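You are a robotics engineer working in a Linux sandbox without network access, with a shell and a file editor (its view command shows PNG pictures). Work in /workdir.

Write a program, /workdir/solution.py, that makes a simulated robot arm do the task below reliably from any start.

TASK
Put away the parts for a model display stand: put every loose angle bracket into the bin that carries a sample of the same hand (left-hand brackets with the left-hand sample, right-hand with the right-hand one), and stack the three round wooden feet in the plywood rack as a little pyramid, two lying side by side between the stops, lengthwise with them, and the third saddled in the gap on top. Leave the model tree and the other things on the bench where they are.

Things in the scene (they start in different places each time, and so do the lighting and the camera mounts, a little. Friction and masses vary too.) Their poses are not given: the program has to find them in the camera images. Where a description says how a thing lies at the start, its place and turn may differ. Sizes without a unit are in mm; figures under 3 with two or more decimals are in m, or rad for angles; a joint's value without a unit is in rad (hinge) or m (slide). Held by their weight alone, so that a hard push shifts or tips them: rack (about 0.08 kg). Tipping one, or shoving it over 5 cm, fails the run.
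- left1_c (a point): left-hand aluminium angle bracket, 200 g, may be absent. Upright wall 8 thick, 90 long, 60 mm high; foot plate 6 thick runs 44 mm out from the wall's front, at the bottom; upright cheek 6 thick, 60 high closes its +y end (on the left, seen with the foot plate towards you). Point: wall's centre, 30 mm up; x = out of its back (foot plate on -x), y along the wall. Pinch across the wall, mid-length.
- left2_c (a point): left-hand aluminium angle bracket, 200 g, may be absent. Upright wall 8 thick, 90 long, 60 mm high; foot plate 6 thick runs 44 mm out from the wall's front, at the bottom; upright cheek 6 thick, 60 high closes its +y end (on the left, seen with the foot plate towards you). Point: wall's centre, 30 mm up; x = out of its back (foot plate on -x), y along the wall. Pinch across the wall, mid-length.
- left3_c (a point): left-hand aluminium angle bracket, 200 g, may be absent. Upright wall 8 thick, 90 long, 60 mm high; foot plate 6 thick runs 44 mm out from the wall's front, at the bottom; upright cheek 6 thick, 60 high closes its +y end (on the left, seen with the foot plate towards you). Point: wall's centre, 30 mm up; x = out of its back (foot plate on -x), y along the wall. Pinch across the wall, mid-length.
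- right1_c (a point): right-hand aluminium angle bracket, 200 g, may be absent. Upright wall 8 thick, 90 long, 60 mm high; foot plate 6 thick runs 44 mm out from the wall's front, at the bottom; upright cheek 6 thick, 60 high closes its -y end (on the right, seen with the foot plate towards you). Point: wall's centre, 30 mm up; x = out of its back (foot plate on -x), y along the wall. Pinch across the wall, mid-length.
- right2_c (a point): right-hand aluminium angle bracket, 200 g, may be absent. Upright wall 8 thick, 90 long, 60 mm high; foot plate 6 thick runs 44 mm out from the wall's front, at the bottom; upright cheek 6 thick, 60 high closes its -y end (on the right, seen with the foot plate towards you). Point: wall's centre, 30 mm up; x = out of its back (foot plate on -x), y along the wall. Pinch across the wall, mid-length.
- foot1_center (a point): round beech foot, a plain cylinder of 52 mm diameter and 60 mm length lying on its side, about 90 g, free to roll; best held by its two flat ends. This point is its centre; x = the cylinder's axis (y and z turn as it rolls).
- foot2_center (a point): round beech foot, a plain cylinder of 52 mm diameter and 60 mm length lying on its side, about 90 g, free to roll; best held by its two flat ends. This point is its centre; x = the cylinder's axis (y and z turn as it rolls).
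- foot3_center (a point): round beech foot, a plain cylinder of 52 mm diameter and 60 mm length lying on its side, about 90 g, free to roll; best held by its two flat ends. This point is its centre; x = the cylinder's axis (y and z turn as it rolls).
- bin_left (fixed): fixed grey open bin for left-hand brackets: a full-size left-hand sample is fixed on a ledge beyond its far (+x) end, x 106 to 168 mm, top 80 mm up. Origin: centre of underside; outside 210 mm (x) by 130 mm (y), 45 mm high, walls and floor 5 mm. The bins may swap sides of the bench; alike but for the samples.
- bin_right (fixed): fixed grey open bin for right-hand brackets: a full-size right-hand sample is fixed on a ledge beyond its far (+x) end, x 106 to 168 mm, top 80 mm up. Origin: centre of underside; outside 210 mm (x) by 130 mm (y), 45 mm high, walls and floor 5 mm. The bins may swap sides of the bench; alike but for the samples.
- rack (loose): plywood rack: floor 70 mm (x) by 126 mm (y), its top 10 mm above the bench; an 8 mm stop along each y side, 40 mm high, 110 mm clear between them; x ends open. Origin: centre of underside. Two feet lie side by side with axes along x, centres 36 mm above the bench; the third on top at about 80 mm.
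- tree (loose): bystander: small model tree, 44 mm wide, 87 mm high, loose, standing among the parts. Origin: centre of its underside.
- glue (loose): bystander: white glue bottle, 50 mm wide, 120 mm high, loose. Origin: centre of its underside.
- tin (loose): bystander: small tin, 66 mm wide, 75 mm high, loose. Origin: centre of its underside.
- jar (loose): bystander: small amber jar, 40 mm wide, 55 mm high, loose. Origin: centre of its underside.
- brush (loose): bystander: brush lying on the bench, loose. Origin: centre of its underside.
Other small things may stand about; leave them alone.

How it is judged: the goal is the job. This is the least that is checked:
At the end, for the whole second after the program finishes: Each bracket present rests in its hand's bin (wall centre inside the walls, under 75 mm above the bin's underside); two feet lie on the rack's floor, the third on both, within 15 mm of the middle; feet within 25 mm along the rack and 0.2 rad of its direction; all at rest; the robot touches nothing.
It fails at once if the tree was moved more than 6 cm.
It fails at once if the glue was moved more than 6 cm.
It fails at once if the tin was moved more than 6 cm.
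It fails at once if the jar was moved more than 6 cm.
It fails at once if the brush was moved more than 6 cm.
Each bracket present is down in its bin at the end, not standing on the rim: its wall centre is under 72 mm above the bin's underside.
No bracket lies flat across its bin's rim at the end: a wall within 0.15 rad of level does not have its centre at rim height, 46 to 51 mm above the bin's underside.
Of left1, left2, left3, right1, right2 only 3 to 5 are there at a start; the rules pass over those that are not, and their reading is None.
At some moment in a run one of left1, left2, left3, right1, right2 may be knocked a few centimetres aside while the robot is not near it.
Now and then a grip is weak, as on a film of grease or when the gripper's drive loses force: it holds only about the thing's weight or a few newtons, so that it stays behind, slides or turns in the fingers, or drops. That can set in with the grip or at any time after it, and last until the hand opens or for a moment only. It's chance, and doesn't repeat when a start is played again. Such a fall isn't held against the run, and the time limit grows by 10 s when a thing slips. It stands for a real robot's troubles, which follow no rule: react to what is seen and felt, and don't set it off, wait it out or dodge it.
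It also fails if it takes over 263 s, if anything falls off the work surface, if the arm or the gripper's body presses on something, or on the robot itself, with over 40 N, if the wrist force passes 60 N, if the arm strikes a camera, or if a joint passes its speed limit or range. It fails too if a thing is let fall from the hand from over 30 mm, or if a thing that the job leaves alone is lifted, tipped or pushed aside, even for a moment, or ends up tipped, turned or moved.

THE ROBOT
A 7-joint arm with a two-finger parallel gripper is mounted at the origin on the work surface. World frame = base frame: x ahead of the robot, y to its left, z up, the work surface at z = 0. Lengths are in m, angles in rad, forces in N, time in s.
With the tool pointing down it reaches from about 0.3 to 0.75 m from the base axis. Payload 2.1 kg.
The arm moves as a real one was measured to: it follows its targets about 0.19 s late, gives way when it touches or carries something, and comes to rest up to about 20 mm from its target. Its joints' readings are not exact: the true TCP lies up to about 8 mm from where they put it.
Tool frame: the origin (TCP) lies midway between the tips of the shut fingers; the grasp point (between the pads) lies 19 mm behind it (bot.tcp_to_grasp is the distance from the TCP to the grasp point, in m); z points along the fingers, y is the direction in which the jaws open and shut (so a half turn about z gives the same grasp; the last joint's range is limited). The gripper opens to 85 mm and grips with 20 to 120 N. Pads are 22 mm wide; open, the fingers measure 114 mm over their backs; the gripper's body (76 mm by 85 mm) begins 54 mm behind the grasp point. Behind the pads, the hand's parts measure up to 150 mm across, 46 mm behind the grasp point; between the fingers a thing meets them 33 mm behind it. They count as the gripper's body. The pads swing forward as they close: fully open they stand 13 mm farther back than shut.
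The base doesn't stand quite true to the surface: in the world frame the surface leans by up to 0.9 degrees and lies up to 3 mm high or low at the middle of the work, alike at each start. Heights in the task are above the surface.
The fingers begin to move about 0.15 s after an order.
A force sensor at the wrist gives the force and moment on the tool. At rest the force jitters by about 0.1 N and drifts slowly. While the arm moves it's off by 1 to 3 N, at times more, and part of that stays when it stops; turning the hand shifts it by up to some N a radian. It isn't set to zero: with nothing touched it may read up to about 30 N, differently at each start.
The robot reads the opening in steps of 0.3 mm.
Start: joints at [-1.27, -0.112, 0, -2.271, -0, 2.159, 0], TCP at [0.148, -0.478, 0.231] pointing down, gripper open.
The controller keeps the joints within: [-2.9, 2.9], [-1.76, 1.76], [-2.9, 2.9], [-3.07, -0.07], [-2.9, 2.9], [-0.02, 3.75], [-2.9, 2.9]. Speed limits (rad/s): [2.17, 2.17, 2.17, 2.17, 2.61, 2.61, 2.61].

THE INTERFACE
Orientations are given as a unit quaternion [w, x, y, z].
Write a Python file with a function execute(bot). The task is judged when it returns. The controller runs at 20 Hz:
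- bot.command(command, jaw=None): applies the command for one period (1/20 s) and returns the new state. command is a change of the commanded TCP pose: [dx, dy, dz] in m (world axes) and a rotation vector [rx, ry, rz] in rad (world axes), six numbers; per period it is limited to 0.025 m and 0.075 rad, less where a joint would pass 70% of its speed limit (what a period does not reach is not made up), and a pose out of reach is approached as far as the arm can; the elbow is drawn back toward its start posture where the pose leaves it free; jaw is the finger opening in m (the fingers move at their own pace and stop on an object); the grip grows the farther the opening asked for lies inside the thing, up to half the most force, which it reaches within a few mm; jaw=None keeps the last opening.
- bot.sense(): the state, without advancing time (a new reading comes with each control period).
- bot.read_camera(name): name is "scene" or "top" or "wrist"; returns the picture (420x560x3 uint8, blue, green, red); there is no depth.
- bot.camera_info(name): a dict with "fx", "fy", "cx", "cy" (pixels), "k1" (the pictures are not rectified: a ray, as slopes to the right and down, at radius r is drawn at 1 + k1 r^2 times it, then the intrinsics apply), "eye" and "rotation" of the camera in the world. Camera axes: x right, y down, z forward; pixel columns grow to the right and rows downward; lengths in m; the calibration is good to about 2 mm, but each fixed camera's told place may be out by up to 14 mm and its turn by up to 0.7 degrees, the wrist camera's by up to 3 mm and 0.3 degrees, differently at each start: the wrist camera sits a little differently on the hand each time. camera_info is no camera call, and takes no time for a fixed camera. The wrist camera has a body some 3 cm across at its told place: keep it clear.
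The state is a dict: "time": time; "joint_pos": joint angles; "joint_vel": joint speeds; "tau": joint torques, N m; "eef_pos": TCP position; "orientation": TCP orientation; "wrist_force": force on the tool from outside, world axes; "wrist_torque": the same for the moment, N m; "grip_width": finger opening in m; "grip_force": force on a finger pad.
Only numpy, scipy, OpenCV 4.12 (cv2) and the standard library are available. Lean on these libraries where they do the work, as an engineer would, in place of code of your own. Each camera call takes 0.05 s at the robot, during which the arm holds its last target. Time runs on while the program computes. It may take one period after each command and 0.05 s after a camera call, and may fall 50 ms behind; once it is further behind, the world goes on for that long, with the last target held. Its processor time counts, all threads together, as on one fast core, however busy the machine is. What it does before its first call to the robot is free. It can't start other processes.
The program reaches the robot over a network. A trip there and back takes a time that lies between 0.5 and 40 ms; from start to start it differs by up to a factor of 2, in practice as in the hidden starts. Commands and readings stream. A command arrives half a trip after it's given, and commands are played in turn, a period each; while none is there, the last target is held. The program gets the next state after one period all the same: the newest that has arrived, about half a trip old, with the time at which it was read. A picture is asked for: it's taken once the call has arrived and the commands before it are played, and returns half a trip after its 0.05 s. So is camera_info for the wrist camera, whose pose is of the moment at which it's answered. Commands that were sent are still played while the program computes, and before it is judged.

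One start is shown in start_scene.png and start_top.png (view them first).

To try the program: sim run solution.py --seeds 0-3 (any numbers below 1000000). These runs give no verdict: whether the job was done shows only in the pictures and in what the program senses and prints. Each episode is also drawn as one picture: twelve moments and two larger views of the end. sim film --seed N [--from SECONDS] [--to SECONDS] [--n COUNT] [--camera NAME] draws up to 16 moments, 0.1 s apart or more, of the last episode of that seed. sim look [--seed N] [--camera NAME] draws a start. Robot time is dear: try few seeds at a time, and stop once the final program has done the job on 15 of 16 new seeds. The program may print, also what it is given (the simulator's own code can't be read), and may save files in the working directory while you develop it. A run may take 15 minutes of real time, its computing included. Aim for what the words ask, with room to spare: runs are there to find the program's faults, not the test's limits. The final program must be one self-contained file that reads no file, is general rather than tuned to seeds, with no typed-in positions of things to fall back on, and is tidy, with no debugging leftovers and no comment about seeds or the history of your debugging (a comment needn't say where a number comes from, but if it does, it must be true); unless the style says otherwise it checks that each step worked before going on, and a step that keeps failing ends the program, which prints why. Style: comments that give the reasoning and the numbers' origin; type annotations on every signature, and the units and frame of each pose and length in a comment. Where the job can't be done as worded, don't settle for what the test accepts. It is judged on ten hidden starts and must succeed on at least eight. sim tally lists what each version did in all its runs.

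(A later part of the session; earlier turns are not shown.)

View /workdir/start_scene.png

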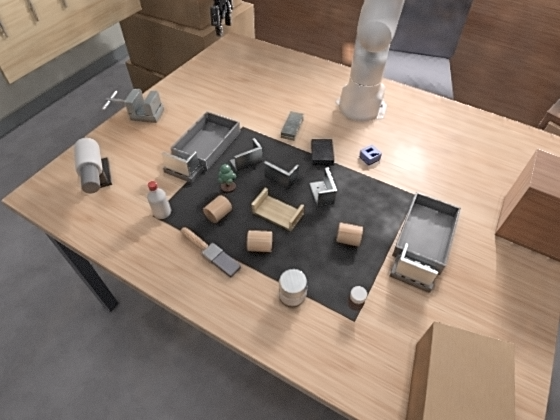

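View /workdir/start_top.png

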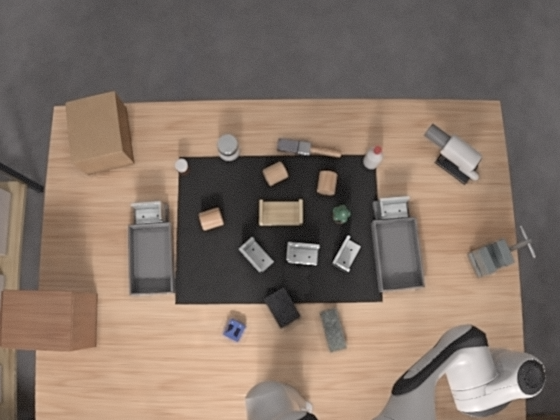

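```bash
cd /workdir; python - <<'E'
import re
s=open('src/d_map.py').read()
a=s.index('def disc(');b=s.index('    def footprint(')
s=s[:a]+'''class BenchMap:
    """The top picture laid flat on a grid of world x, y over the arm's reach."""

    def __init__(self, view: View) -> None:
        xs, ys = np.arange(0.2, 0.85, CELL), np.arange(-0.6, 0.6, CELL)
        # Laid 30 mm up, half the parts' height, so that parallax errs least.
        self.points = np.stack(np.meshgrid(xs, ys, [0.03], indexing="ij"), axis=-1)[:, :, 0]
        self.image = cv2.remap(view.image, view.project(self.points).astype(np.float32), None, cv2.INTER_LINEAR)
        self.eye = view.eye.copy()  # world frame, m
        grey, warm = self.image.mean(axis=2), warmth(self.image) > 0.06
        blue, green, red = self.image.transpose(2, 0, 1)
        brightness = grey / np.median(grey[~warm])  # most of what is not wood is mat
        self.dark = brightness < 1.4
        self.green = (green > 1.12 * red) & (green > blue)
        self.metal = ~self.dark & ~warm & ~self.green
        self.wood = ~self.dark & warm
        self.bin_like = ~warm * ((brightness - 1) / 0.4).clip(0, 1)  # graded: a bin in shade is dark

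    def density(self, mask: Array, size_x: float, size_y: float) -> Array:
        """For each cell, the share of a rectangle (m) around it that the mask fills."""
        size = (round(size_y / CELL) | 1, round(size_x / CELL) | 1)
        return cv2.blur(mask.astype(np.float32), size, borderType=cv2.BORDER_CONSTANT)

    def footprint(self, points: Array, margin: float) -> Array:
        """The cells that the convex hull of world points (m) fills in the picture, `margin` (m) wider."""
        flat = self.eye + (points - self.eye) * (0.03 - self.eye[2]) / (points[:, 2:] - self.eye[2])
        hull = cv2.convexHull(((flat - self.points[0, 0])[:, 1::-1] / CELL).astype(np.int32))
        area = cv2.fillConvexPoly(np.zeros(self.dark.shape, np.uint8), hull, 1)
        return cv2.polylines(area, [hull], True, 1, max(1, round(2 * margin / CELL))) > 0

    def peaks(self, rank: Array, apart: float) -> list[Array]:
        """Places (world frame, m, z 0) where `rank` is highest and above zero, best first, `apart` (m)."""
        # The smoothed term finds the middle of a plateau.
        rank = np.where(rank > 0, rank + cv2.blur(rank.astype(np.float32), (9, 9)), 0)
        found = []
        while rank.max() > 0:
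            row, column = np.unravel_index(rank.argmax(), rank.shape)
            found.append(self.points[row, column] * [1, 1, 0])
            cv2.circle(rank, (int(column), int(row)), round(apart / CELL), 0, -1)
        return found

    def bin_places(self) -> list[Array]:
        """The most bin-like place (world frame, m) on the robot's right, then on its left."""
        rank = self.density(self.bin_like, 0.24, 0.12)
        return [self.peaks(rank * (side * self.points[..., 1] > 0.15), 2.0)[0] for side in (-1, 1)]

    def wood_places(self, size: float, free: Array) -> list[Array]:
        """Wooden patches of about `size` (m) among the `free` cells, those with most mat around first.

        The bench is wood too, but beside the mat's edge it has well under half mat around it.
        """
        filled = self.density(self.wood & free, size, size)
        around = self.density(self.dark | ~free, size + 0.07, size + 0.07)
        return self.peaks(filled ** 2 * around * (filled > 0.75) * (around > 0.25), 0.05)

    def metal_places(self, free: Array) -> list[Array]:
        """Metal patches on or by the mat, among the `free` cells, that could be a bracket."""
        filled = self.density(self.metal & free, 0.045, 0.045)
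        return self.peaks(filled * (filled > 0.45) * (self.density(self.dark, 0.13, 0.13) > 0.15), 0.055)

    def changed_places(self, earlier: BenchMap, free: Array) -> list[Array]:
        """Part-sized patches among the `free` cells that differ from an earlier map of the same grid."""
        ratio = (self.image + 10) / (earlier.image + 10)
        differs = np.abs(ratio / np.median(ratio, axis=(0, 1)) - 1).max(axis=2) > 0.08
        filled = self.density(differs & free & ~self.dark, 0.05, 0.05)
        return self.peaks(filled * (filled > 0.3), 0.08)

    def clutter(self, free: Array) -> Array:
        """Points (world frame, m) that bystanders among the `free` cells may fill.

        One picture gives no heights, so each line of sight counts as filled up to the tree's
        87 mm where it is green, and else up to the 120 mm of the glue, the tallest.
        """
        points = []
        for mask, top in ((self.green, 0.087), (self.metal, 0.12)):
            solid = ndimage.binary_opening(mask & free, np.ones((5, 5)))
            flat = self.points[::3, ::3][solid[::3, ::3]]
            points += [self.eye + (flat - self.eye) * (z - self.eye[2]) / (0.03 - self.eye[2])
                       for z in np.linspace(0.02, top, 4)]
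        return np.vstack(points)


'''
open('src/d_map.py','w').write(s)
s=open('src/c_arm.py').read()
s=s.replace('''    def at_height(self''','''    @staticmethod
    def from_pose(pose: Array) -> Aim:
        """The aim for a tool pose (world frame, m), with the yaw that keeps the last joint mid-range."""
        lean = shortest_turn(-UP, pose[:3, 2])
        heading = lean.T @ pose[:3, 0]
        bearing = float(np.arctan2(pose[1, 3], pose[0, 3]))
        return Aim(pose[:3, 3].copy(), bearing + wrap(np.arctan2(heading[1], heading[0]) - bearing),
                   rotation_vector(lean))

    @property
    def twist(self) -> float:
        """About how far (rad) the last joint stands from the middle of its range."""
        return abs(self.yaw - float(np.arctan2(self.position[1], self.position[0])))

    def at_height(self''')
s=s.replace('''    def move(self, aims: Sequence[Aim], speed: float,''','''    def move(self, aims: Sequence[Aim], speed: float | Sequence[float],''')
s=s.replace('''at up to `speed` (m/s), corners rounded; False if `stop` cut it short."""''','''at `speed` (m/s, one or per leg), corners rounded; False if `stop` said so."""''')
s=s.replace("np.clip(speed / 0.04, 3, 9)","np.clip(np.max(speed) / 0.04, 3, 9)")
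s=s.replace('''    def look(self)''','''    def stay_at_height(self) -> None:
        """Takes back the part of a descent that the arm has not made, so that it stops pressing."""
        self.aim = self.aim.at_height(self.pose[2, 3])
        self.recent = [self.aim.pose] * len(self.recent)

    def set_jaw(self, opening: float) -> None:
        """Orders an opening (m) and waits until the fingers have stopped."""
        self.jaw = opening
        self.hold(0.25)  # they start 0.15 s after the order
        for _ in range(30):
            before = self.opening
            self.tick()
            if abs(self.opening - before) < 5e-4:
                return

    def look(self)''')
s=s.replace("(-11, 11, s * inner, s * (inner + 9), tip - 20, tip)","(-11, 11, s * inner, s * (inner + 9), tip - 20, tip)")
s=s.replace("(-20, 20, s * (inner - 4), s * (inner + 33), -75, tip - 42)]","(-16, 16, s * (inner - 4), s * (inner + 22), -75, tip - 42),\n                 (-14, 14, s * inner, s * (inner + 33), -75, tip - 50)]")
s=s.replace("for box in fingers)","for box in fingers)").replace("view.cover(transform(self.pose, box_corners(box)) for box in fingers)","view.cover(transform(self.pose, box_corners(box)) for box in fingers)")
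open('src/c_arm.py','w').write(s)
s=open('src/a_geometry.py').read()
s=s.replace('''def rotation_vector(''','''def shortest_turn(start: Array, end: Array) -> Array:
    """The least 3x3 rotation that takes one unit vector to another."""
    return Rotation.align_vectors([end], [start])[0].as_matrix()


def rotation_vector(''')
s=s.replace('''def wrap(''','''def turned(pose: Array, rotation: Array, pivot: Array) -> Array:
    """The pose turned about a pivot (m); both are in the frame in which the pose is given."""
    return make_pose(rotation @ pose[:3, :3], pivot + rotation @ (pose[:3, 3] - pivot))


def wrap(''')
s=s.replace('''        return float(-((self.skin - self.centre) @ rotation[2]).min())
''','''        return float(-((self.edges - self.centre) @ rotation[2]).min())

    def upward_axis(self, rotation: Array) -> Array:
        """The own direction that points straight up in the nearest way of lying flat."""
        axis = np.abs(rotation[2]).argmax()
        return np.eye(3)[axis] * np.sign(rotation[2, axis])
''')
s=s.replace('''    def outline(self, eye: Array) -> tuple[Array, Array]:
        """The seen parts''','''    def upward_axis(self, rotation: Array) -> Array:
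        """Along the axis if it stands on an end, else the radius that points most nearly up."""
        up = rotation[2] * ([1, 0, 0] if abs(rotation[2, 0]) > 0.75 else [0, 1, 1])
        return up / np.linalg.norm(up)

    def outline(self, eye: Array) -> tuple[Array, Array]:
        """The seen parts''')
s=s.replace('''        self.edges, self.tangents''','''        self.bounds = np.array([[self.centre - self.size / 2, self.centre + self.size / 2]])
        self.mass_centre = np.average(boxes.mean(axis=1), axis=0, weights=np.diff(boxes, axis=1).prod(axis=2)[:, 0])
        self.edges, self.tangents''')
s=s.rstrip()+'''

    @property
    def rim(self) -> Array:
        """Points along the edges only (world frame, m)."""
        return transform(self.pose, self.shape.edges)

    @property
    def levelling(self) -> Array:
        """The least rotation (world frame) that would make it lie flat."""
        rotation = self.pose[:3, :3]
        return shortest_turn(rotation @ self.shape.upward_axis(rotation), UP)

    @property
    def tilt(self) -> float:
        """How far (rad) it is from lying flat."""
        return float(np.linalg.norm(rotation_vector(self.levelling)))

    @property
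    def on_end(self) -> bool:
        """Whether it is a foot that stands on a flat end."""
        return self.shape is FOOT and abs(self.pose[2, 0]) > 0.75


'''
open('src/a_geometry.py','w').write(s)
s=open('src/b_vision.py').read()
s=s.replace('''        spin = cv2.Rodrigues(step[3:])[0]
        pose = make_pose(spin @ pose[:3, :3], centre + step[:3] + spin @ (pose[:3, 3] - centre))
''','''        pose = shifted(turned(pose, cv2.Rodrigues(step[3:])[0], centre), step[:3])
''')
s=s.replace("Rotation.align_vectors([UP], [up])[0].as_matrix()","shortest_turn(up, UP)")
s=s.replace('''    @cached_property
    def gradient''','''    def share_shown(self, points: Array) -> float:
        """The share of the world points (m) that the picture can show."""
        return float(self.shows(self.project(points)).mean())

    @cached_property
    def gradient''')
s=s.rstrip()+'''


# How far a fit may stray from its start: along x, y, z (m) and about them (rad).
RESTING = (0.02, 0.02, 0.005, 0.015, 0.015, 0.2)  # the surface leans 0.9 degrees at most
TUMBLED = (0.02, 0.02, 0.02, 0.25, 0.25, 0.25)

# Scores seen in the pictures: see the report.
SURE, LIKELY = 0.72, 0.55


def track(view: View, thing: Thing, radius: float = 0.012) -> Thing:
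    """Fits a thing again within `radius` (m) of where it was last seen."""
    flat = thing.tilt < 0.06
    start = turned(thing.pose, thing.levelling, thing.centre) if flat else thing.pose
    poses = [turned(start, turn(UP, yaw), thing.centre) for yaw in (0, -0.09, 0.09)]
    return search(view, thing.shape, poses, radius, RESTING if flat else TUMBLED, tries=3, step=0.003)


def find_upright(view: View, shape: Shape, place: Array, radius: float) -> Thing:
    """The shape lying as it does at the start, at any yaw, within `radius` (m) of a place on the bench."""
    yaws = np.arange(0, 2 * np.pi if shape in BRACKETS else np.pi, np.pi / 24)
    return search(view, shape, resting_poses(shape, place, [UP], yaws), radius, RESTING)


def find_fallen(view: View, shape: Shape, place: Array, radius: float) -> Thing:
    """The shape lying in any way within `radius` (m) of a place on the bench; likelier ways first."""
    best = find_upright(view, shape, place, radius)
    if best.score > SURE:
        return best
    yaws = np.arange(0, 2 * np.pi, np.pi / 18)
    if shape is FOOT:  # on an end, or raised by the rack's floor, its stops or other feet
        poses = resting_poses(shape, place, [np.eye(3)[0]], yaws[:1])
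        for height in (0.01, 0.03, 0.053):
            poses += resting_poses(shape, place + UP * height, [UP], yaws[:18])
    else:
        poses = resting_poses(shape, place, [*np.eye(3), *-np.eye(3)], yaws)
    best = max(best, search(view, shape, poses, radius, TUMBLED, 12, 0.005), key=lambda t: t.score)
    if best.score > SURE:
        return best
    # Leaning on a rim or a neighbour: orientations some 0.2 rad from one another.
    count = 200 if shape is FOOT else 1500
    poses = [make_pose(r, place + UP * (shape.rest_height(r) + 0.008) - r @ shape.centre)
             for r in Rotation.random(count, rng=0).as_matrix()]
    return max(best, search(view, shape, poses, radius, TUMBLED, 40, 0.007), key=lambda t: t.score)


def find_in_hand(view: View, expected: Thing, tool: Array) -> Thing:
    """The held thing (world frame), which may have slid down or turned about the jaws' axis."""
    pads = transform(tool, np.array([0, 0, -0.015]))
    slack = (0.004, 0.004, 0.004, 0.04, 0.04, 0.02)
    best = search(view, expected.shape, [expected.pose], 0.005, slack, 1, 0.002)
    angles = [0.0] if expected.shape is FOOT else np.arange(-0.6, 0.61, 0.1)
    poses = [shifted(turned(expected.pose, turn(tool[:3, 1], angle), pads), tool[:3, 2] * slide)
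             for angle in angles for slide in np.arange(0, 0.031, 0.005)]
    slipped = search(view, expected.shape, poses, 0.007, slack, 4, 0.003)
    return slipped if slipped.score > best.score + 0.08 else best


'''
open('src/b_vision.py','w').write(s)
E
cat > src/e_plan.py <<'E'
# ------------------------------------------------------------------------------------------------
# Planning: grasps, places and routes
# ------------------------------------------------------------------------------------------------

MAX_TWIST = 2.5  # rad; the last joint ends at 2.9
FLOOR = 0.005  # m, a bin's floor above its underside
SIDE_SEAT = np.array([0.0, 0.028, 0.036])  # rack frame, m: a foot on the floor, 1 mm from the +y stop
TOP_SEAT = np.array([0.0, 0.0, 0.079])  # rack frame, m: 36 + sqrt(52^2 - 29^2) mm


@dataclass
class Grasp:
    """Where the TCP goes, the thickness (m) it closes on, and the opening (m) it comes down with."""
    aim: Aim
    width: float
    opening: float


def clearance(boxes: Array, pose: Array, obstacles: Array) -> float:
    """The least gap (m, 0.05 at most) between boxes of the frame `pose` and world points (m)."""
    local = (obstacles - pose[:3, 3]) @ pose[:3, :3]
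    near = ((local > boxes[:, 0].min(axis=0) - 0.05) & (local < boxes[:, 1].max(axis=0) + 0.05)).all(axis=1)
    return float(box_distance(boxes, local[near]).min(initial=0.05))


def tool_pose(position: Array, jaws: Array, approach: Array) -> Array:
    """The tool frame from its TCP (m) and its y and z axes."""
    return make_pose(np.c_[np.cross(jaws, approach), jaws, approach], position)


def foot_pinches(foot: Thing) -> Iterable[tuple[Array, float, float]]:
    """Tool poses (world frame) with the thickness (m) held and a cost, as millimetres of clearance."""
    axis = foot.pose[:3, 0]
    if foot.on_end:
        down = -axis * np.sign(axis[2])
        for yaw in np.arange(0, np.pi, np.pi / 8):
            jaws = shortest_turn(-UP, down) @ turn(UP, yaw)[:, 1]
            yield tool_pose(foot.centre + 0.010 * down, jaws, down), 2 * FOOT.radius, 0.0
        return
    down = -foot.pose[:3, :3] @ FOOT.upward_axis(foot.pose[:3, :3])
    for roll in (0.0, -0.3, 0.3):  # leaning about the axis moves the knuckles away from a neighbour
        approach = turn(axis, roll) @ down
        yield tool_pose(foot.centre + 0.019 * approach, axis, approach), 2 * FOOT.half, 15 * abs(roll)


def bracket_pinches(bracket: Thing) -> Iterable[tuple[Array, float, float]]:
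    """As foot_pinches: across one plate or, where a plate lies on top, across the whole bracket."""
    shape = bracket.shape
    up = shape.upward_axis(bracket.pose[:3, :3])
    top = (shape.bounds[0] @ up).max()
    for box, jaws in itertools.product([*shape.boxes, shape.bounds[0]], np.eye(3)):
        width = float((box[1] - box[0]) @ jaws)
        whole = np.array_equal(box, shape.bounds[0])
        if jaws @ up != 0 or width > (0.065 if whole else 0.01):
            continue
        along = np.cross(jaws, up)
        for slide, depth in itertools.product((0, -0.012, 0.012), (0.03, 0.022, 0.014)):
            tip = (jaws * box.mean(axis=0) + along * (shape.mass_centre @ along + slide)
                   + up * (top - depth + pad_setback(width)))
            pose = tool_pose(tip, jaws, -up)
            x, y, z = ((shape.skin - tip) @ pose[:3, :3]).T
            on_pad = (np.abs(x) < 0.009) & (z < -pad_setback(width)) & (z > -0.04)
            if all((on_pad & (np.abs(y - side * width / 2) < 5e-4)).any() for side in (-1, 1)):
                # Best is a deep pinch above the centre of mass: gravity then has no lever on it.
                lever = np.linalg.norm(np.cross(tip - shape.mass_centre, up))
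                yield bracket.pose @ pose, width, 200 * lever + 400 * (0.03 - depth) + 3 * whole


def plan_grasp(thing: Thing, obstacles: Array, ground: float, yaw_now: float) -> Grasp | None:
    """The grasp with most room among obstacle points (world frame, m) over the height `ground` (m)."""
    obstacles = obstacles[np.linalg.norm(obstacles[:, :2] - thing.centre[:2], axis=1) < 0.16]
    best, best_merit = None, -np.inf
    for pose, width, cost in foot_pinches(thing) if thing.shape is FOOT else bracket_pinches(thing):
        tips = np.vstack([box_corners(box) for box in hand_boxes(width)])
        if transform(pose, tips)[:, 2].min() < ground + 0.005:
            continue
        for play, half_turn in itertools.product((0.022, 0.014), (0, np.pi)):
            aim = Aim.from_pose(pose @ make_pose(turn(UP, half_turn), np.zeros(3)))
            merit = -cost - 250 * (0.022 - play) - 0.3 * abs(aim.yaw - yaw_now) - 0.3 * aim.twist
            if aim.twist > MAX_TWIST or merit + 15 < best_merit:
                continue
            boxes = hand_boxes(width + play)
            if clearance(boxes, aim.pose, thing.cloud) < 0.002:
                continue
            room = clearance(boxes, aim.pose, obstacles)
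            merit += 1000 * min(room, 0.015)  # more than 15 mm is no better
            if merit > best_merit:
                best, best_merit = Grasp(aim, width, width + play), merit
    return best


def plan_bin_spot(shape: Shape, in_hand: Array, width: float, bin_: Thing, obstacles: Array,
                  margins: Sequence[float], yaw_now: float) -> Aim | None:
    """Where the TCP sets a bracket flat on the bin's floor, packed towards the bin's near end.

    `in_hand` is the bracket in the tool frame and `width` (m) the thickness held. The first of the
    `margins` (m) that can be kept to the obstacle points (world frame, m) is used.
    """
    held = Thing(shape, make_pose(HAND_DOWN, np.zeros(3)) @ in_hand)
    flat = held.levelling @ held.pose[:3, :3]
    heading = flat[:, np.abs(flat[2]).argmin()]
    squared = turn(UP, -np.arctan2(heading[1], heading[0])) @ flat
    options = []
    for quarter in range(4):
        rotation = turn(UP, quarter * np.pi / 2) @ squared
        half = np.abs(rotation) @ shape.size / 2
        spare = 0.06 - half[1] - 0.007
        for y in (0.0,) if spare < 0.015 else (-spare, 0.0, spare):
            centred = make_pose(rotation, [0, y, FLOOR + half[2]] - rotation @ shape.centre)
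            aim = Aim.from_pose(bin_.pose @ centred @ np.linalg.inv(in_hand))
            if aim.twist < MAX_TWIST:
                options += [(x + half[0] + 0.002 * abs(aim.yaw - yaw_now), shifted(centred, [x, 0, 0]))
                            for x in np.arange(half[0] - 0.1, 0.1 - half[0], 0.002)]
    options.sort(key=lambda option: option[0])
    hand, tool_in_part = hand_boxes(width + 0.010), np.linalg.inv(in_hand)
    gaps: dict[int, float] = {}
    for margin in margins:
        for index, (_, local) in enumerate(options):
            pose = bin_.pose @ local
            if index not in gaps:
                gaps[index] = clearance(shape.bounds, pose, obstacles)
            if gaps[index] >= margin and clearance(hand, pose @ tool_in_part, obstacles) >= min(margin, 0.007):
                return Aim.from_pose(pose @ tool_in_part)
    return None


def plan_rack_spot(seat: Array, in_hand: Array, rack: Thing, yaw_now: float) -> Aim:
    """Where the TCP, pointing down, brings the held foot's centre to `seat` (rack frame, m)."""
    jaws = rack.pose[:3, 0] * [1, 1, 0] / np.linalg.norm(rack.pose[:2, 0])
    aims = []
    for side in (-1, 1):
        pose = tool_pose(transform(rack.pose, seat), side * jaws, -UP)
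        aims.append(Aim.from_pose(shifted(pose, -pose[:3, :3] @ in_hand[:3, 3])))
    return min(aims, key=lambda aim: abs(aim.yaw - yaw_now) + 10 * (aim.twist > MAX_TWIST))


def plan_route(start: Array, goal: Array, avoid: Array, obstacles: Array) -> tuple[Array, float]:
    """A via point (world x, y, m) between two others, and the top (m) of the obstacles on that way.

    The way keeps off the points to `avoid` where a short detour allows: a load that slips
    should land on nothing that matters. Points are in the world frame (m).
    """
    across = np.array([goal[1] - start[1], start[0] - goal[0]]) / (np.linalg.norm(goal - start) + 1e-6)
    tree, best = cKDTree(avoid[:, :2]), (np.inf, start, start[None])
    for share, offset in itertools.product((0.5, 0.25, 0.75), (0, -0.05, 0.05, -0.1, 0.1, -0.15, 0.15, -0.2, 0.2)):
        via = start + share * (goal - start) + offset * across
        if offset != 0 and not 0.36 < np.linalg.norm(via) < 0.72:
            continue
        way = np.vstack([np.linspace(start, via, 12), np.linspace(via, goal, 12)])
        nearness = (1 - tree.query(way)[0] / 0.11).clip(0)
        cost = np.linalg.norm(np.diff(way, axis=0), axis=1) @ (1 + 8 * nearness[1:] ** 2)
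        if cost < best[0]:
            best = (cost, via, way)
    # The load and knuckles reach 65 mm from the TCP, and the arm strays 20 mm from its path.
    under = cKDTree(best[2]).query(obstacles[:, :2], distance_upper_bound=0.085)[0] < np.inf
    return best[1], float(obstacles[under, 2].max(initial=0.0))


E
cat > src/f_task.py <<'E'
# ------------------------------------------------------------------------------------------------
# The job
# ------------------------------------------------------------------------------------------------

TIME_LIMIT = 263.0  # s
TRAVEL, CARRY = 0.40, 0.28  # m/s
HOVER = 0.15  # m, TCP height that clears the 120 mm glue bottle
OVERVIEW = 0.28  # m, TCP height from which the wrist camera takes in a whole bin
SAMPLE = np.array([0.160, 0.0, 0.050])  # bin frame, m: the sample's wall centre, fitted in wrist pictures
SIDEWAYS = TRIM_GAIN * np.array([1, 1, 0, 1, 1, 1])  # no feedback along z where contact is expected


class Setback(Exception):
    """A step went wrong in a way that another attempt may cure."""


class GiveUp(Exception):
    """The job cannot be finished."""


class Job:
    """What is known of the bench, and the steps that put the parts away. Poses: world frame, m."""

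    def __init__(self, bot: Any) -> None:
        self.bot, self.arm = bot, Arm(bot)
        self.park = self.arm.aim  # where the arm starts, it hides nothing from the top camera
        self.first_top = self.top_view()
        self.top_shift = np.zeros(3)  # m, correction to the top camera's told place
        self.bins: dict[Shape, Thing] = {}
        self.rack: Thing | None = None
        self.parts: list[Thing] = []
        self.missing: list[Shape] = []  # parts that were seen once but are not where they were
        self.dismissed: list[Array] = []  # places that looked like a part from above but hold none
        self.clutter = np.zeros((0, 3))
        self.heights: list[Array] = []  # points on the surface, from the undersides of fitted things
        self.slips = 0

    # ---- what is known ----

    def on_surface(self, place: Array) -> Array:
        """The point of the surface under a place (m): a plane fit, held loosely to z = 0."""
        known = np.reshape(self.heights, (-1, 3))
        rows = np.c_[np.ones(len(known)), known[:, :2] - [0.5, 0.0]]
        # Heights are fitted to about 2 mm; the surface is within 8 mm and 0.016 rad of the nominal one.
        plane = np.linalg.solve(rows.T @ rows + np.diag(np.square(0.002 / np.array([0.008, 0.016, 0.016]))),
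                                rows.T @ known[:, 2])
        return np.r_[place[:2], plane @ [1, place[0] - 0.5, place[1]]]

    def note_height(self, thing: Thing) -> None:
        """Records the surface's height under a thing that rests on it."""
        self.heights.append(thing.centre - UP * thing.shape.rest_height(thing.pose[:3, :3]))

    def fixtures(self) -> list[Thing]:
        """The bins, their samples and the rack."""
        samples = [Thing(hand, bin_.pose @ make_pose(np.eye(3), SAMPLE)) for hand, bin_ in self.bins.items()]
        return [*self.bins.values(), *samples, *([self.rack] if self.rack else [])]

    def obstacles(self, but: Thing | None) -> Array:
        """Points (m) on everything except one thing and what is too low to be in the way."""
        points = np.vstack([self.clutter, *(thing.rim for thing in self.fixtures()),
                            *(part.cloud for part in self.parts if part is not but)])
        return points[points[:, 2] > self.on_surface(points.mean(axis=0))[2] + 0.016]

    def in_rack(self, foot: Thing) -> Array:
        """A foot's centre in the rack's frame (m)."""
        return transform(np.linalg.inv(self.rack.pose), foot.centre)

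    def lies_in_rack(self, foot: Thing, seat: Array, play: float) -> bool:
        """Whether a foot lies along the rack at the seat's height and within `play` (m) of either side's."""
        x, y, z = self.in_rack(foot)
        return bool(abs(foot.pose[:3, 0] @ self.rack.pose[:3, 0]) > np.cos(0.12) and abs(x) < 0.012
                    and abs(abs(y) - seat[1]) < play and abs(z - seat[2]) < 0.012)

    def lower_feet(self, but: Thing | None = None) -> list[Thing]:
        """The feet on the rack's floor; a single one only if it leaves room for a second."""
        feet = [part for part in self.parts
                if part.shape is FOOT and part is not but and self.lies_in_rack(part, SIDE_SEAT, 0.009)]
        return feet if len(feet) == 2 else [foot for foot in feet if abs(self.in_rack(foot)[1]) > 0.0235]

    def is_home(self, part: Thing) -> bool:
        """Whether a part lies where the job wants it."""
        if part.shape is FOOT:
            lower = self.lower_feet()
            return part in lower or (len(lower) == 2 and self.lies_in_rack(part, TOP_SEAT, 0.008))
        to_bin = np.linalg.inv(self.bins[part.shape].pose)
        # Nothing over the walls' outer faces, and no higher than it could be on the floor (53 mm).
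        inside = (np.abs(transform(to_bin, part.rim)[:, :2]) < [0.105, 0.065]).all()
        return bool(inside and (to_bin @ part.pose)[2, 3] < 0.062)

    def is_known(self, found: Thing, but: Thing | None = None) -> bool:
        """Whether a fit is only another thing, already known, seen again."""
        return any(np.linalg.norm(found.centre - other.centre) < 0.035
                   for other in self.parts + self.fixtures()
                   if other is not but and other.shape not in (BIN, RACK))

    # ---- looking ----

    def top_view(self) -> View:
        """A picture from the top camera."""
        return View(self.bot.read_camera("top"), self.bot.camera_info("top"))

    def bench_map(self, view: View) -> BenchMap:
        """The map from a top picture, brought into line with what the wrist camera has measured."""
        told = view.pose
        view.pose = shifted(told, self.top_shift)
        bench = BenchMap(view)
        view.pose = told
        return bench

    def go_to(self, aim: Aim) -> None:
        """Takes the empty hand to an aim (at HOVER or above), rising first if it is low."""
        rise = [self.arm.aim.at_height(HOVER)] if self.arm.aim.position[2] < HOVER - 0.005 else []
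        self.arm.move([*rise, aim], TRAVEL)

    def look_down_on(self, place: Array, height: float = OVERVIEW) -> View:
        """A wrist picture with a place (m) in the part above the fingers, from a TCP height (m)."""
        reach = np.linalg.norm(place[:2])
        self.arm.jaw = JAW_OPEN
        self.go_to(Aim(np.r_[place[:2] * np.clip(reach, 0.33, 0.73) / reach, height], 0.0))
        self.arm.hold(0.45)  # the picture's pose is asked for after it, so the arm must be still
        return self.arm.look()

    def survey_bin(self, rough: Array) -> tuple[Thing, float]:
        """Fits the bin near a place (m); also says how much better a left sample fits than a right."""
        yaws = np.arange(-0.6, 0.61, 0.05)
        from_top = search(self.first_top, BIN, resting_poses(BIN, rough, [UP], yaws), 0.07, RESTING)
        place = self.on_surface(from_top.centre + self.top_shift)
        view = self.look_down_on(place + [0.03, 0, 0])
        bin_ = search(view, BIN, resting_poses(BIN, place, [UP], yaws), 0.05, RESTING)
        if bin_.score < 0.4:
            raise GiveUp(f"no bin seen near {place[:2].round(2)}")
        self.note_height(bin_)
        shift = (bin_.centre - from_top.centre) * [1, 1, 0]
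        self.top_shift = (self.top_shift + shift) / 2 if self.top_shift.any() else shift
        sample = bin_.pose @ make_pose(np.eye(3), SAMPLE)
        left, right = (track(view, Thing(hand, sample), 0.006).score for hand in BRACKETS)
        if abs(left - right) < 0.1:
            view = self.look_down_on(sample[:3, 3], 0.2)
            left, right = np.add((left, right), [track(view, Thing(hand, sample)).score for hand in BRACKETS])
        log(self, "bin", bin_.centre, bin_.score, from_top.score, shift, left, right)
        return bin_, left - right

    def inspect(self, leads: list[tuple[Array, Sequence[Shape]]]) -> None:
        """Looks with the wrist camera at each place (m) for one of its shapes, several per picture."""
        while leads:
            leads.sort(key=lambda lead: np.linalg.norm((lead[0] - self.arm.aim.position)[:2] * [0.5, 1]))
            group, rest = [], []
            for lead in leads:
                # What one picture holds above the fingers, less the size of a part.
                fits = (np.ptp([place for place, _ in group + [lead]], axis=0)[:2] < [0.13, 0.26]).all()
                (group if fits else rest).append(lead)
            places = np.array([place for place, _ in group])
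            view = self.look_down_on((places.min(axis=0) + places.max(axis=0)) / 2 + [0.015, 0, 0])
            for place, shapes in group:
                self.identify(view, self.on_surface(place), shapes)
            leads = rest

    def identify(self, view: View, place: Array, shapes: Sequence[Shape]) -> None:
        """Adds the best-fitting of the shapes near a place (m) to what is known, or dismisses the place."""
        if any(clearance(part.shape.bounds, part.pose, place[None] + 0.03 * UP) < 0.005 for part in self.parts):
            return
        fits = [find_upright(view, shape, place, 0.04) for shape in shapes]
        found = max(fits, key=lambda thing: thing.score)
        log(self, "identify", place, found.shape.name, found.centre, [f.score for f in fits])
        if found.score < LIKELY or self.is_known(found):
            self.dismissed.append(place)
            return
        self.note_height(found)
        if found.shape is RACK:
            self.rack = found
        else:
            self.parts.append(found)

    def unexplained(self, bench: BenchMap, margin: float = 0.012) -> Array:
        """The map's cells that are more than `margin` (m) from every known thing."""
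        free = np.ones(bench.dark.shape, bool)
        for thing in self.parts + self.fixtures():
            free &= ~bench.footprint(thing.rim, margin * (2 if thing.shape is BIN else 1))
        return free

    def leads(self, bench: BenchMap, free: Array) -> list[tuple[Array, Sequence[Shape]]]:
        """Places (m) among the map's `free` cells not yet looked at, with the shapes that could be there."""
        def fresh(places: list[Array]) -> list[Array]:
            return [p for p in places if all(np.linalg.norm((p - d)[:2]) > 0.03 for d in self.dismissed)
                    and 0.28 < np.linalg.norm(p[:2]) < 0.8]

        leads = [(place, BRACKETS) for place in fresh(bench.metal_places(free))]
        if self.rack is None:
            for place in fresh(bench.wood_places(0.065, free))[:1]:
                leads.append((place, [RACK]))
                free = free & ~bench.footprint(place + box_corners(RACK.bounds[0]), 0.01)
        wanted = 3 - [part.shape for part in self.parts].count(FOOT)
        return leads + [(place, [FOOT]) for place in fresh(bench.wood_places(0.035, free))[:wanted]]

    def survey(self) -> None:
        """Finds the bins and their hands, the rack, the parts and the bystanders."""
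        places = self.bench_map(self.first_top).bin_places()
        near_bin, near_vote = self.survey_bin(places[0])
        self.bins = {LEFT: near_bin}  # for now only as something that is not a part
        bench = self.bench_map(self.first_top)
        far_side = bench.footprint(places[1] + self.top_shift + box_corners(BIN.bounds[0]) * [1.7, 1, 1], 0.02)
        self.inspect(self.leads(bench, self.unexplained(bench) & ~far_side))
        far_bin, far_vote = self.survey_bin(places[1])
        self.bins = {LEFT: near_bin, RIGHT: far_bin} if near_vote > far_vote else {LEFT: far_bin, RIGHT: near_bin}
        bench = self.bench_map(self.first_top)
        for _ in range(4):  # what the first round missed, such as a part right beside another
            self.inspect(self.leads(bench, self.unexplained(bench)))
        if self.rack is None:
            raise GiveUp("the rack was not found")
        self.missing = [FOOT] * (3 - [part.shape for part in self.parts].count(FOOT))
        self.clutter = bench.clutter(self.unexplained(bench))

    def refresh(self, view: View, but: Thing | None = None) -> None:
        """Updates the things that a wrist picture shows well enough, except one."""
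        for thing in [*self.bins.values(), self.rack, *self.parts]:
            if thing is not but and view.share_shown(thing.rim) > (0.85 if thing in self.parts else 0.5):
                seen = track(view, thing)
                log(self, "  refresh", thing.shape.name, seen.score, (seen.centre - thing.centre) * 1e3)
                if seen.score > (0.4 if thing.shape is BIN else LIKELY):
                    thing.pose, thing.score = seen.pose, seen.score

    def find_again(self, view: View, shape: Shape, place: Array, radius: float) -> Thing | None:
        """Looks in a picture for a missing part within `radius` (m) of a place, and takes it on the list."""
        others = [thing for thing in self.parts + self.fixtures() if thing.shape.material == shape.material]
        view.hide_parts([thing.rim for thing in others if thing.shape not in (BIN, RACK)])
        found = find_fallen(view, shape, self.on_surface(place), radius)
        log(self, "find_again", shape.name, found.centre, found.score, found.tilt, found.pose[2, :3])
        if found.score < LIKELY or self.is_known(found):
            return None
        self.missing.remove(shape)
        self.parts.append(found)
        return found

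    def lose(self, part: Thing, place: Array) -> None:
        """Strikes a part off the list and looks for it around a place (m)."""
        self.parts.remove(part)
        self.missing.append(part.shape)
        view = self.look_down_on(place, 0.22)
        self.refresh(view)
        self.find_again(view, part.shape, place, 0.08)

    def sweep(self) -> None:
        """Parks the arm and searches the top picture for parts that are missing or were overlooked."""
        self.go_to(self.park)
        self.arm.hold(0.3)
        bench = self.bench_map(self.top_view())
        free = self.unexplained(bench)
        if not self.missing:
            self.inspect(self.leads(bench, free))
            return
        places = bench.changed_places(self.bench_map(self.first_top), free)[:4]
        for place in places + [thing.centre for thing in (*self.bins.values(), self.rack)]:
            if self.missing:
                self.check_time(15)
                view = self.look_down_on(place, 0.22)
                for shape in set(self.missing):
                    self.find_again(view, shape, place, 0.05 if any(place is p for p in places) else 0.08)

    # ---- handling ----

    def check_time(self, needed: float) -> None:
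        """Gives up unless `needed` seconds are left."""
        if self.arm.state["time"] + needed > TIME_LIMIT + 10 * min(self.slips, 1):
            raise GiveUp("out of time")

    def aim_at(self, part: Thing) -> Grasp:
        """Hovers over a part, and plans the grasp from there once two looks agree on where it is."""
        for attempt in range(5):
            grasp = self.grasp_for(part)
            self.arm.jaw = JAW_OPEN  # out of the picture
            self.go_to(Aim(np.r_[grasp.aim.position[:2], HOVER], grasp.aim.yaw))
            self.arm.settle(0.004, 0.7)
            view = self.arm.look()
            self.refresh(view, but=part)
            seen = track(view, part)
            if seen.score < SURE:
                wider = find_upright(view, part.shape, self.on_surface(part.centre), 0.06)
                seen = wider if wider.score > seen.score + 0.05 and not self.is_known(wider, part) else seen
            if seen.shape in BRACKETS and seen.pose[2, 2] > 0.95:
                twin = track(view, Thing(BRACKETS[seen.shape is LEFT], seen.pose), 0.004)
                log(self, "twin", twin.score)
                seen = twin if twin.score > seen.score + 0.05 else seen
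            log(self, "aim_at", seen.shape.name, seen.score, seen.centre, (seen.centre - part.centre) * 1e3)
            if seen.score < LIKELY:
                self.lose(part, part.centre)
                raise Setback(f"the {part.shape.name} is not where it was")
            moved = np.linalg.norm(seen.centre - part.centre)
            part.shape, part.pose, part.score = seen.shape, seen.pose, seen.score
            grasp = self.grasp_for(part)
            if moved < 0.012 and abs(grasp.aim.yaw - self.arm.aim.yaw) < 0.3:
                return grasp
        raise Setback(f"the {part.shape.name} does not keep still")

    def grasp_for(self, part: Thing) -> Grasp:
        """The best grasp on a part as it is believed to lie."""
        grasp = plan_grasp(part, self.obstacles(part), self.on_surface(part.centre)[2], self.arm.aim.yaw)
        if grasp is None:
            self.lose(part, part.centre)
            raise Setback(f"no way to grasp the {part.shape.name}")
        return grasp

    def pushed(self, limit: float) -> Callable[[], bool]:
        """A test for the wrist force having changed by `limit` (N) from what it is now."""
        start = self.arm.force
        return lambda: bool(np.linalg.norm(self.arm.force - start) > limit)

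    def pick(self, part: Thing) -> tuple[Array, float]:
        """Grasps a part and lifts it a little; returns its pose in the tool frame and the width (m) held."""
        arm, grasp = self.arm, self.aim_at(part)
        goal = grasp.aim
        arm.jaw = grasp.opening
        # The last 45 mm, where the fingers pass the part, go along the tool's axis and slowly.
        entry = Aim(goal.position - 0.055 * goal.pose[:3, 2], goal.yaw, goal.lean)
        arm.move([entry.at_height(max(entry.position[2], HOVER - 0.02)), entry], 0.15, SIDEWAYS)
        arm.settle(0.003, 0.5)
        if not arm.move([goal], 0.06, TRIM_GAIN, self.pushed(8.0)):
            arm.stay_at_height()
            arm.move([entry], 0.1)
            raise Setback(f"the fingers met something on the way down to the {part.shape.name}")
        arm.settle(0.002, 0.5)
        in_hand = np.linalg.inv(arm.pose) @ part.pose
        in_hand[1, 3] = (np.linalg.inv(goal.pose) @ part.pose)[1, 3]  # closing centres it
        log(self, "at grasp", arm.error * 1e3, grasp.width, grasp.opening, goal.lean)
        arm.set_jaw(max(0.0, grasp.width - 0.012))  # well inside: full force, and a loss shows as travel
        width = arm.opening
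        log(self, "closed", width, arm.state["grip_force"])
        if abs(width - grasp.width) > 0.003:
            self.let_go(grasp.opening)
            raise Setback(f"the fingers closed to {1000 * width:.0f} mm on the {part.shape.name}")
        arm.move([goal.at_height(goal.position[2] + 0.022)], 0.08, SIDEWAYS)
        arm.hold(0.3)
        in_hand, slid = self.check_hold(part, in_hand, width, arm.look())
        if slid > 0.008:
            # A grip that gives under the part's weight alone will not last the way.
            self.slips += 1
            self.lower(goal, width)
            self.let_go(grasp.opening)
            raise Setback(f"the {part.shape.name} slid in the fingers")
        return in_hand, width

    def has_dropped(self, width: float) -> bool:
        """Whether the fingers have closed past the thickness (m) that they held."""
        return self.arm.opening < width - 0.003

    def check_hold(self, part: Thing, in_hand: Array, width: float, view: View) -> tuple[Array, float]:
        """The held part in the tool frame as a picture shows it, and how far (m) it is from `in_hand`."""
        if self.has_dropped(width):
            self.dropped(part)
        tool = self.arm.pose
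        expected = Thing(part.shape, tool @ in_hand)
        seen = find_in_hand(view, expected, tool)
        slid = np.linalg.norm(seen.centre - expected.centre)
        log(self, "in hand", seen.score, (seen.centre - expected.centre) @ tool[:3, :3] * 1e3,
            rotation_vector(tool[:3, :3].T @ seen.pose[:3, :3] @ in_hand[:3, :3].T), self.arm.state["grip_force"])
        if seen.score < 0.35:
            return in_hand, 0.0
        return np.linalg.inv(tool) @ seen.pose, float(slid)

    def dropped(self, part: Thing) -> None:
        """Looks for a part that has left the fingers, then raises a Setback."""
        self.slips += 1
        place = self.arm.pose[:3, 3]
        self.let_go(self.arm.opening + 0.02)
        self.lose(part, place)
        raise Setback(f"the {part.shape.name} slipped from the fingers")

    def lower(self, goal: Aim, width: float, slow_from: float = 0.045) -> float:
        """Brings the load down until it touches; returns how far (m) above the goal that was.

        From `slow_from` (m) above the goal it could meet something, so it goes slowly: the contact
        is stiff, about 10 N at 25 mm/s. Moving upsets the force reading by up to 3 N.
        """
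        arm, z = self.arm, goal.position[2]
        if arm.aim.position[2] > z + slow_from:
            arm.move([goal.at_height(arm.aim.position[2]), goal.at_height(z + slow_from)], 0.13, SIDEWAYS,
                     lambda: self.has_dropped(width))
            arm.settle(0.0015, 0.8)
        touched = self.pushed(4.5)
        steps = [goal.at_height(min(z + 0.012, arm.aim.position[2])), goal.at_height(z - 0.02)]
        arm.move(steps, [0.05, 0.022], SIDEWAYS,
                 lambda: touched() or self.has_dropped(width) or arm.pose[2, 3] < z - 0.006)
        log(self, "lowered", (arm.pose[:3, 3] - goal.position) * 1e3, touched(), arm.state["grip_force"])
        arm.stay_at_height()
        return float(arm.pose[2, 3] - z)

    def let_go(self, opening: float) -> None:
        """Opens to `opening` (m) and draws the fingers back along their axis, slowly while they are near."""
        arm = self.arm
        arm.set_jaw(min(opening, JAW_OPEN))
        clear = Aim(arm.aim.position - 0.045 * arm.aim.pose[:3, 2], arm.aim.yaw, arm.aim.lean)
        arm.move([clear, clear.at_height(max(HOVER, clear.position[2]))], [0.08, 0.25], SIDEWAYS)

    def spot_for(self, part: Thing, in_hand: Array, width: float) -> Aim | None:
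        """Where the TCP must go to set a held part down at home; None if its bin has no room."""
        if part.shape is FOOT:
            sides = [self.in_rack(foot)[1] for foot in self.lower_feet(but=part)]
            seat = SIDE_SEAT * [1, np.sign(self.in_rack(part)[1]) or 1, 1]
            if len(sides) == 1:  # midway between the first foot's flank and the far stop
                seat = SIDE_SEAT * [1, 0, 1] + [0, (sides[0] - np.sign(sides[0]) * (0.026 + 0.055)) / 2, 0]
            elif len(sides) == 2:
                seat = TOP_SEAT + [0, np.mean(sides), 0]
            return plan_rack_spot(seat, in_hand, self.rack, self.arm.aim.yaw)
        # Three brackets and a finger take 170 mm of the 200; fewer can lie farther apart.
        crowded = [other.shape for other in self.parts].count(part.shape) + self.missing.count(part.shape) > 2
        bin_ = self.bins[part.shape]
        obstacles = self.obstacles(part)
        obstacles = obstacles[np.linalg.norm(obstacles[:, :2] - bin_.centre[:2], axis=1) < 0.17]
        return plan_bin_spot(part.shape, in_hand, width, bin_, obstacles,
                             (0.012, 0.007, 0.005, 0.003)[crowded:], self.arm.aim.yaw)

    def carry(self, part: Thing, in_hand: Array, width: float, goal: Aim) -> None:
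        """Takes the load to above a goal, no higher than what lies on the way demands."""
        arm = self.arm
        home = self.rack if part.shape is FOOT else self.bins[part.shape]
        avoid = np.vstack([self.clutter, *(thing.rim for thing in self.fixtures() if thing is not home)])
        via, top = plan_route(arm.aim.position[:2], goal.position[:2], avoid, self.obstacles(part))
        hang = max(aim.position[2] - Thing(part.shape, aim.pose @ in_hand).rim[:, 2].min()
                   for aim in (arm.aim, goal))
        z = max(top + hang + 0.022, goal.position[2] + 0.055)
        rise = z - arm.aim.position[2]
        # Rounding cuts the corner by up to a quarter of the ramp's length, so the rise is the slower leg.
        legs = [arm.aim.at_height(z), Aim(np.r_[via, z], (arm.aim.yaw + goal.yaw) / 2, goal.lean), goal.at_height(z)]
        log(self, "carry", via, z, rise, goal.position, goal.yaw)
        if not arm.move(legs, [0.15, CARRY, CARRY], stop=lambda: self.has_dropped(width)):
            self.dropped(part)
        arm.settle(0.004, 0.7)

    def place(self, part: Thing, in_hand: Array, width: float) -> None:
        """Carries a held part home, sets it down, and looks at how it lies."""
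        arm = self.arm
        start = arm.aim
        for attempt in range(3):
            goal = self.spot_for(part, in_hand, width)
            if goal is None:
                break
            # From a little beyond the spot the camera sees it past the load.
            beyond = 0.04 * (part.shape is FOOT) * goal.pose[:3, 0]
            self.carry(part, in_hand, width, Aim(goal.position + beyond, goal.yaw, goal.lean))
            view = arm.look()
            in_hand, _ = self.check_hold(part, in_hand, width, view)
            view.cover([transform(arm.pose @ in_hand, part.shape.edges)])
            self.refresh(view, but=part)
            goal = self.spot_for(part, in_hand, width)
            if goal is None or abs(goal.yaw - arm.aim.yaw) > 0.4:
                continue
            early = self.lower(goal, width, 0.03 if part.shape is FOOT else 0.05)
            if self.has_dropped(width):
                self.dropped(part)
            if early < 0.010:
                part.pose = goal.pose @ in_hand
                self.release(part, width)
                return
            print(f"the {part.shape.name} met something {1000 * early:.0f} mm early")
            arm.move([arm.aim.at_height(arm.aim.position[2] + 0.02)], 0.08)
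        self.put_back(part, in_hand, width, start)
        raise Setback(f"the {part.shape.name} could not be set down at home")

    def put_back(self, part: Thing, in_hand: Array, width: float, above: Aim) -> None:
        """Sets a held part down on the bench under an aim, and finds it again."""
        hang = above.position[2] - Thing(part.shape, above.pose @ in_hand).rim[:, 2].min()
        goal = above.at_height(self.on_surface(above.position)[2] + hang)
        self.carry(part, in_hand, width, goal)
        self.lower(goal, width)
        self.let_go(width + 0.022)
        self.lose(part, goal.position)

    def release(self, part: Thing, width: float) -> None:
        """Opens as far as there is room, rises, and checks that the part lies at home."""
        obstacles = self.obstacles(part)
        play = next((p for p in (0.022, 0.016) if clearance(hand_boxes(width + p), self.arm.pose, obstacles) > 0.005),
                    0.010)
        self.let_go(width + play)
        self.arm.set_jaw(JAW_OPEN)
        view = self.arm.look()
        self.refresh(view, but=part)
        seen = track(view, part, 0.03 if part.shape is FOOT else 0.012)
        log(self, "released", seen.score, (seen.centre - part.centre) * 1e3, self.in_rack(seen) if part.shape is FOOT else
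            transform(np.linalg.inv(self.bins[part.shape].pose), seen.centre))
        if seen.score < 0.45:
            self.lose(part, part.centre)
            raise Setback(f"the {part.shape.name} is not where it was set down")
        part.pose, part.score = seen.pose, seen.score
        if not self.is_home(part):
            raise Setback(f"the {part.shape.name} does not lie as it should")

    def put_away(self, part: Thing) -> None:
        """One attempt at taking a part home."""
        in_hand, width = self.pick(part)
        if part.on_end:
            # Leant by 1 rad it is past its tipping angle of 0.71, and settles on its side.
            aim = self.arm.aim
            self.put_back(part, in_hand, width, Aim(aim.position, aim.yaw, aim.pose[:3, 1] * 1.0))
        else:
            self.place(part, in_hand, width)

    def next_part(self) -> Thing | None:
        """Brackets go first, so that none can fall on the pyramid; then the nearest part."""
        def order(part: Thing) -> tuple[bool, bool, float]:
            blocks_rack = part.shape is FOOT and np.linalg.norm(self.in_rack(part)[:2]) < 0.07
            distance = np.linalg.norm((part.centre - self.arm.aim.position)[:2])
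            return part.shape is FOOT, not blocks_rack, -part.centre[2] if blocks_rack else distance

        return min((part for part in self.parts if not self.is_home(part)), key=order, default=None)

    def run(self) -> None:
        """Puts parts away until a last look from above finds none left."""
        self.survey()
        setbacks = 0
        while setbacks < 5:
            if self.missing or self.next_part() is None:
                self.check_time(6)
                self.sweep()
            part = self.next_part()
            if part is None and not self.missing:
                return
            try:
                if part is None:
                    raise GiveUp(f"a {self.missing[0].name} cannot be found")
                self.check_time(18)
                self.put_away(part)
                setbacks = 0
            except Setback as setback:
                setbacks += 1
                print(f"{self.arm.state['time']:.0f} s: {setback}")
        raise GiveUp("five attempts in a row failed")


def execute(bot: Any) -> None:
    """Does the job, or prints why it stopped."""
    job = Job(bot)
    try:
        job.run()
        print(f"done: {len(job.parts) - 3} brackets in their bins, the feet stacked")
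    except GiveUp as reason:
        print(f"stopped: {reason}")
E
python - <<'E'
s=open('/workdir/src/b_vision.py').read()
s=s.replace('''    def shows(self''','''    def hide_parts(self, solids: Iterable[Array]) -> None:
        """Covers things (world points, m) that a search is not to find, even if it has begun on this view."""
        self.cover(solids, margin=1)
        self.__dict__.pop("edge_maps", None)

    def shows(self''')
open('/workdir/src/b_vision.py','w').write(s)
E
cat > devtail.py <<'E'

def log(job,*a):
    def f(v):
        if isinstance(v,(np.ndarray,list)): return '['+' '.join(f'{x:.3f}' if abs(x)<1 and np.abs(v).max()<1 else f'{x:.1f}' for x in v)+']'
        return f'{v:.3f}' if isinstance(v,float) else str(v)
    job.bot.lines.append(f"{job.arm.state['time']:.1f} v{len(job.bot.views)-1} "+' '.join(f(v) for v in a))
_exec=execute
def execute(bot):
    import builtins,traceback
    r=Rec(bot); r.lines=[]; g=globals()
    def pr(*a): r.lines.append('## '+' '.join(map(str,a))); builtins.print(*a)
    g['print']=pr
    try: _exec(r)
    except BaseException: pr(traceback.format_exc())
    finally:
        g['print']=builtins.print; r.save(lines=r.lines)
E
cat > build.sh <<'E'
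cat src/[a-f]_*.py rec.py devtail.py > devsol.py
E
cat > show.py <<'E'
import pickle,sys
D=pickle.load(open(f'data/r_{sys.argv[1]}.pkl','rb'))
print('\n'.join(D['lines']))
E
sh build.sh; cat > t3.py <<'E'
from dev import *
exec(open('devsol.py').read())
D=pickle.load(open('data/ex0.pkl','rb'))
out=[]
for i in list(range(1,7))+list(range(9,19)):
    v=View(cv2.imread(f'pics/look_{i}.png'),D['views'][1][2]); m=BenchMap(v)
    im=m.image.astype('u1').copy()
    def mark(ps,c,r=4):
        for p in ps: cv2.circle(im,tuple(((p-m.points[0,0])[1::-1]/CELL).astype(int).tolist()),r,c,-1)
    free=np.ones(m.dark.shape,bool)
    for p in m.bin_places():
        b=search(v,BIN,resting_poses(BIN,p,[UP],np.arange(-.6,.61,.05)),.07,RESTING); mark([p],(0,255,255)); mark(b.rim,(0,255,0),0); print(round(b.score,2),end=' ')
        free&=~m.footprint(b.rim,.024)&~m.footprint(Thing(LEFT,b.pose@make_pose(np.eye(3),SAMPLE)).rim,.012)
    mark(m.metal_places(free),(0,0,255))
    r=m.wood_places(.065,free)[:1]; mark(r,(255,0,0))
    if r: free&=~m.footprint(r[0]+box_corners(RACK.bounds[0]),.01)
    w=m.wood_places(.035,free); mark(w[:3],(0,0,0)); mark(w[3:],(255,0,255),2)
    out.append(im[::-1,::-1])
sheet(out,4)
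E
python t3.py
```

View /workdir/m.png

```text
0.73 0.68 0.65 0.65 0.66 0.62 0.72 0.68 0.63 0.61 0.59 0.63 0.6 0.63 0.7 0.6 0.67 0.72 0.52 0.67 0.7 0.67 0.61 0.63 0.65 0.59 0.49 0.74 0.61 0.56 0.61 0.66
```

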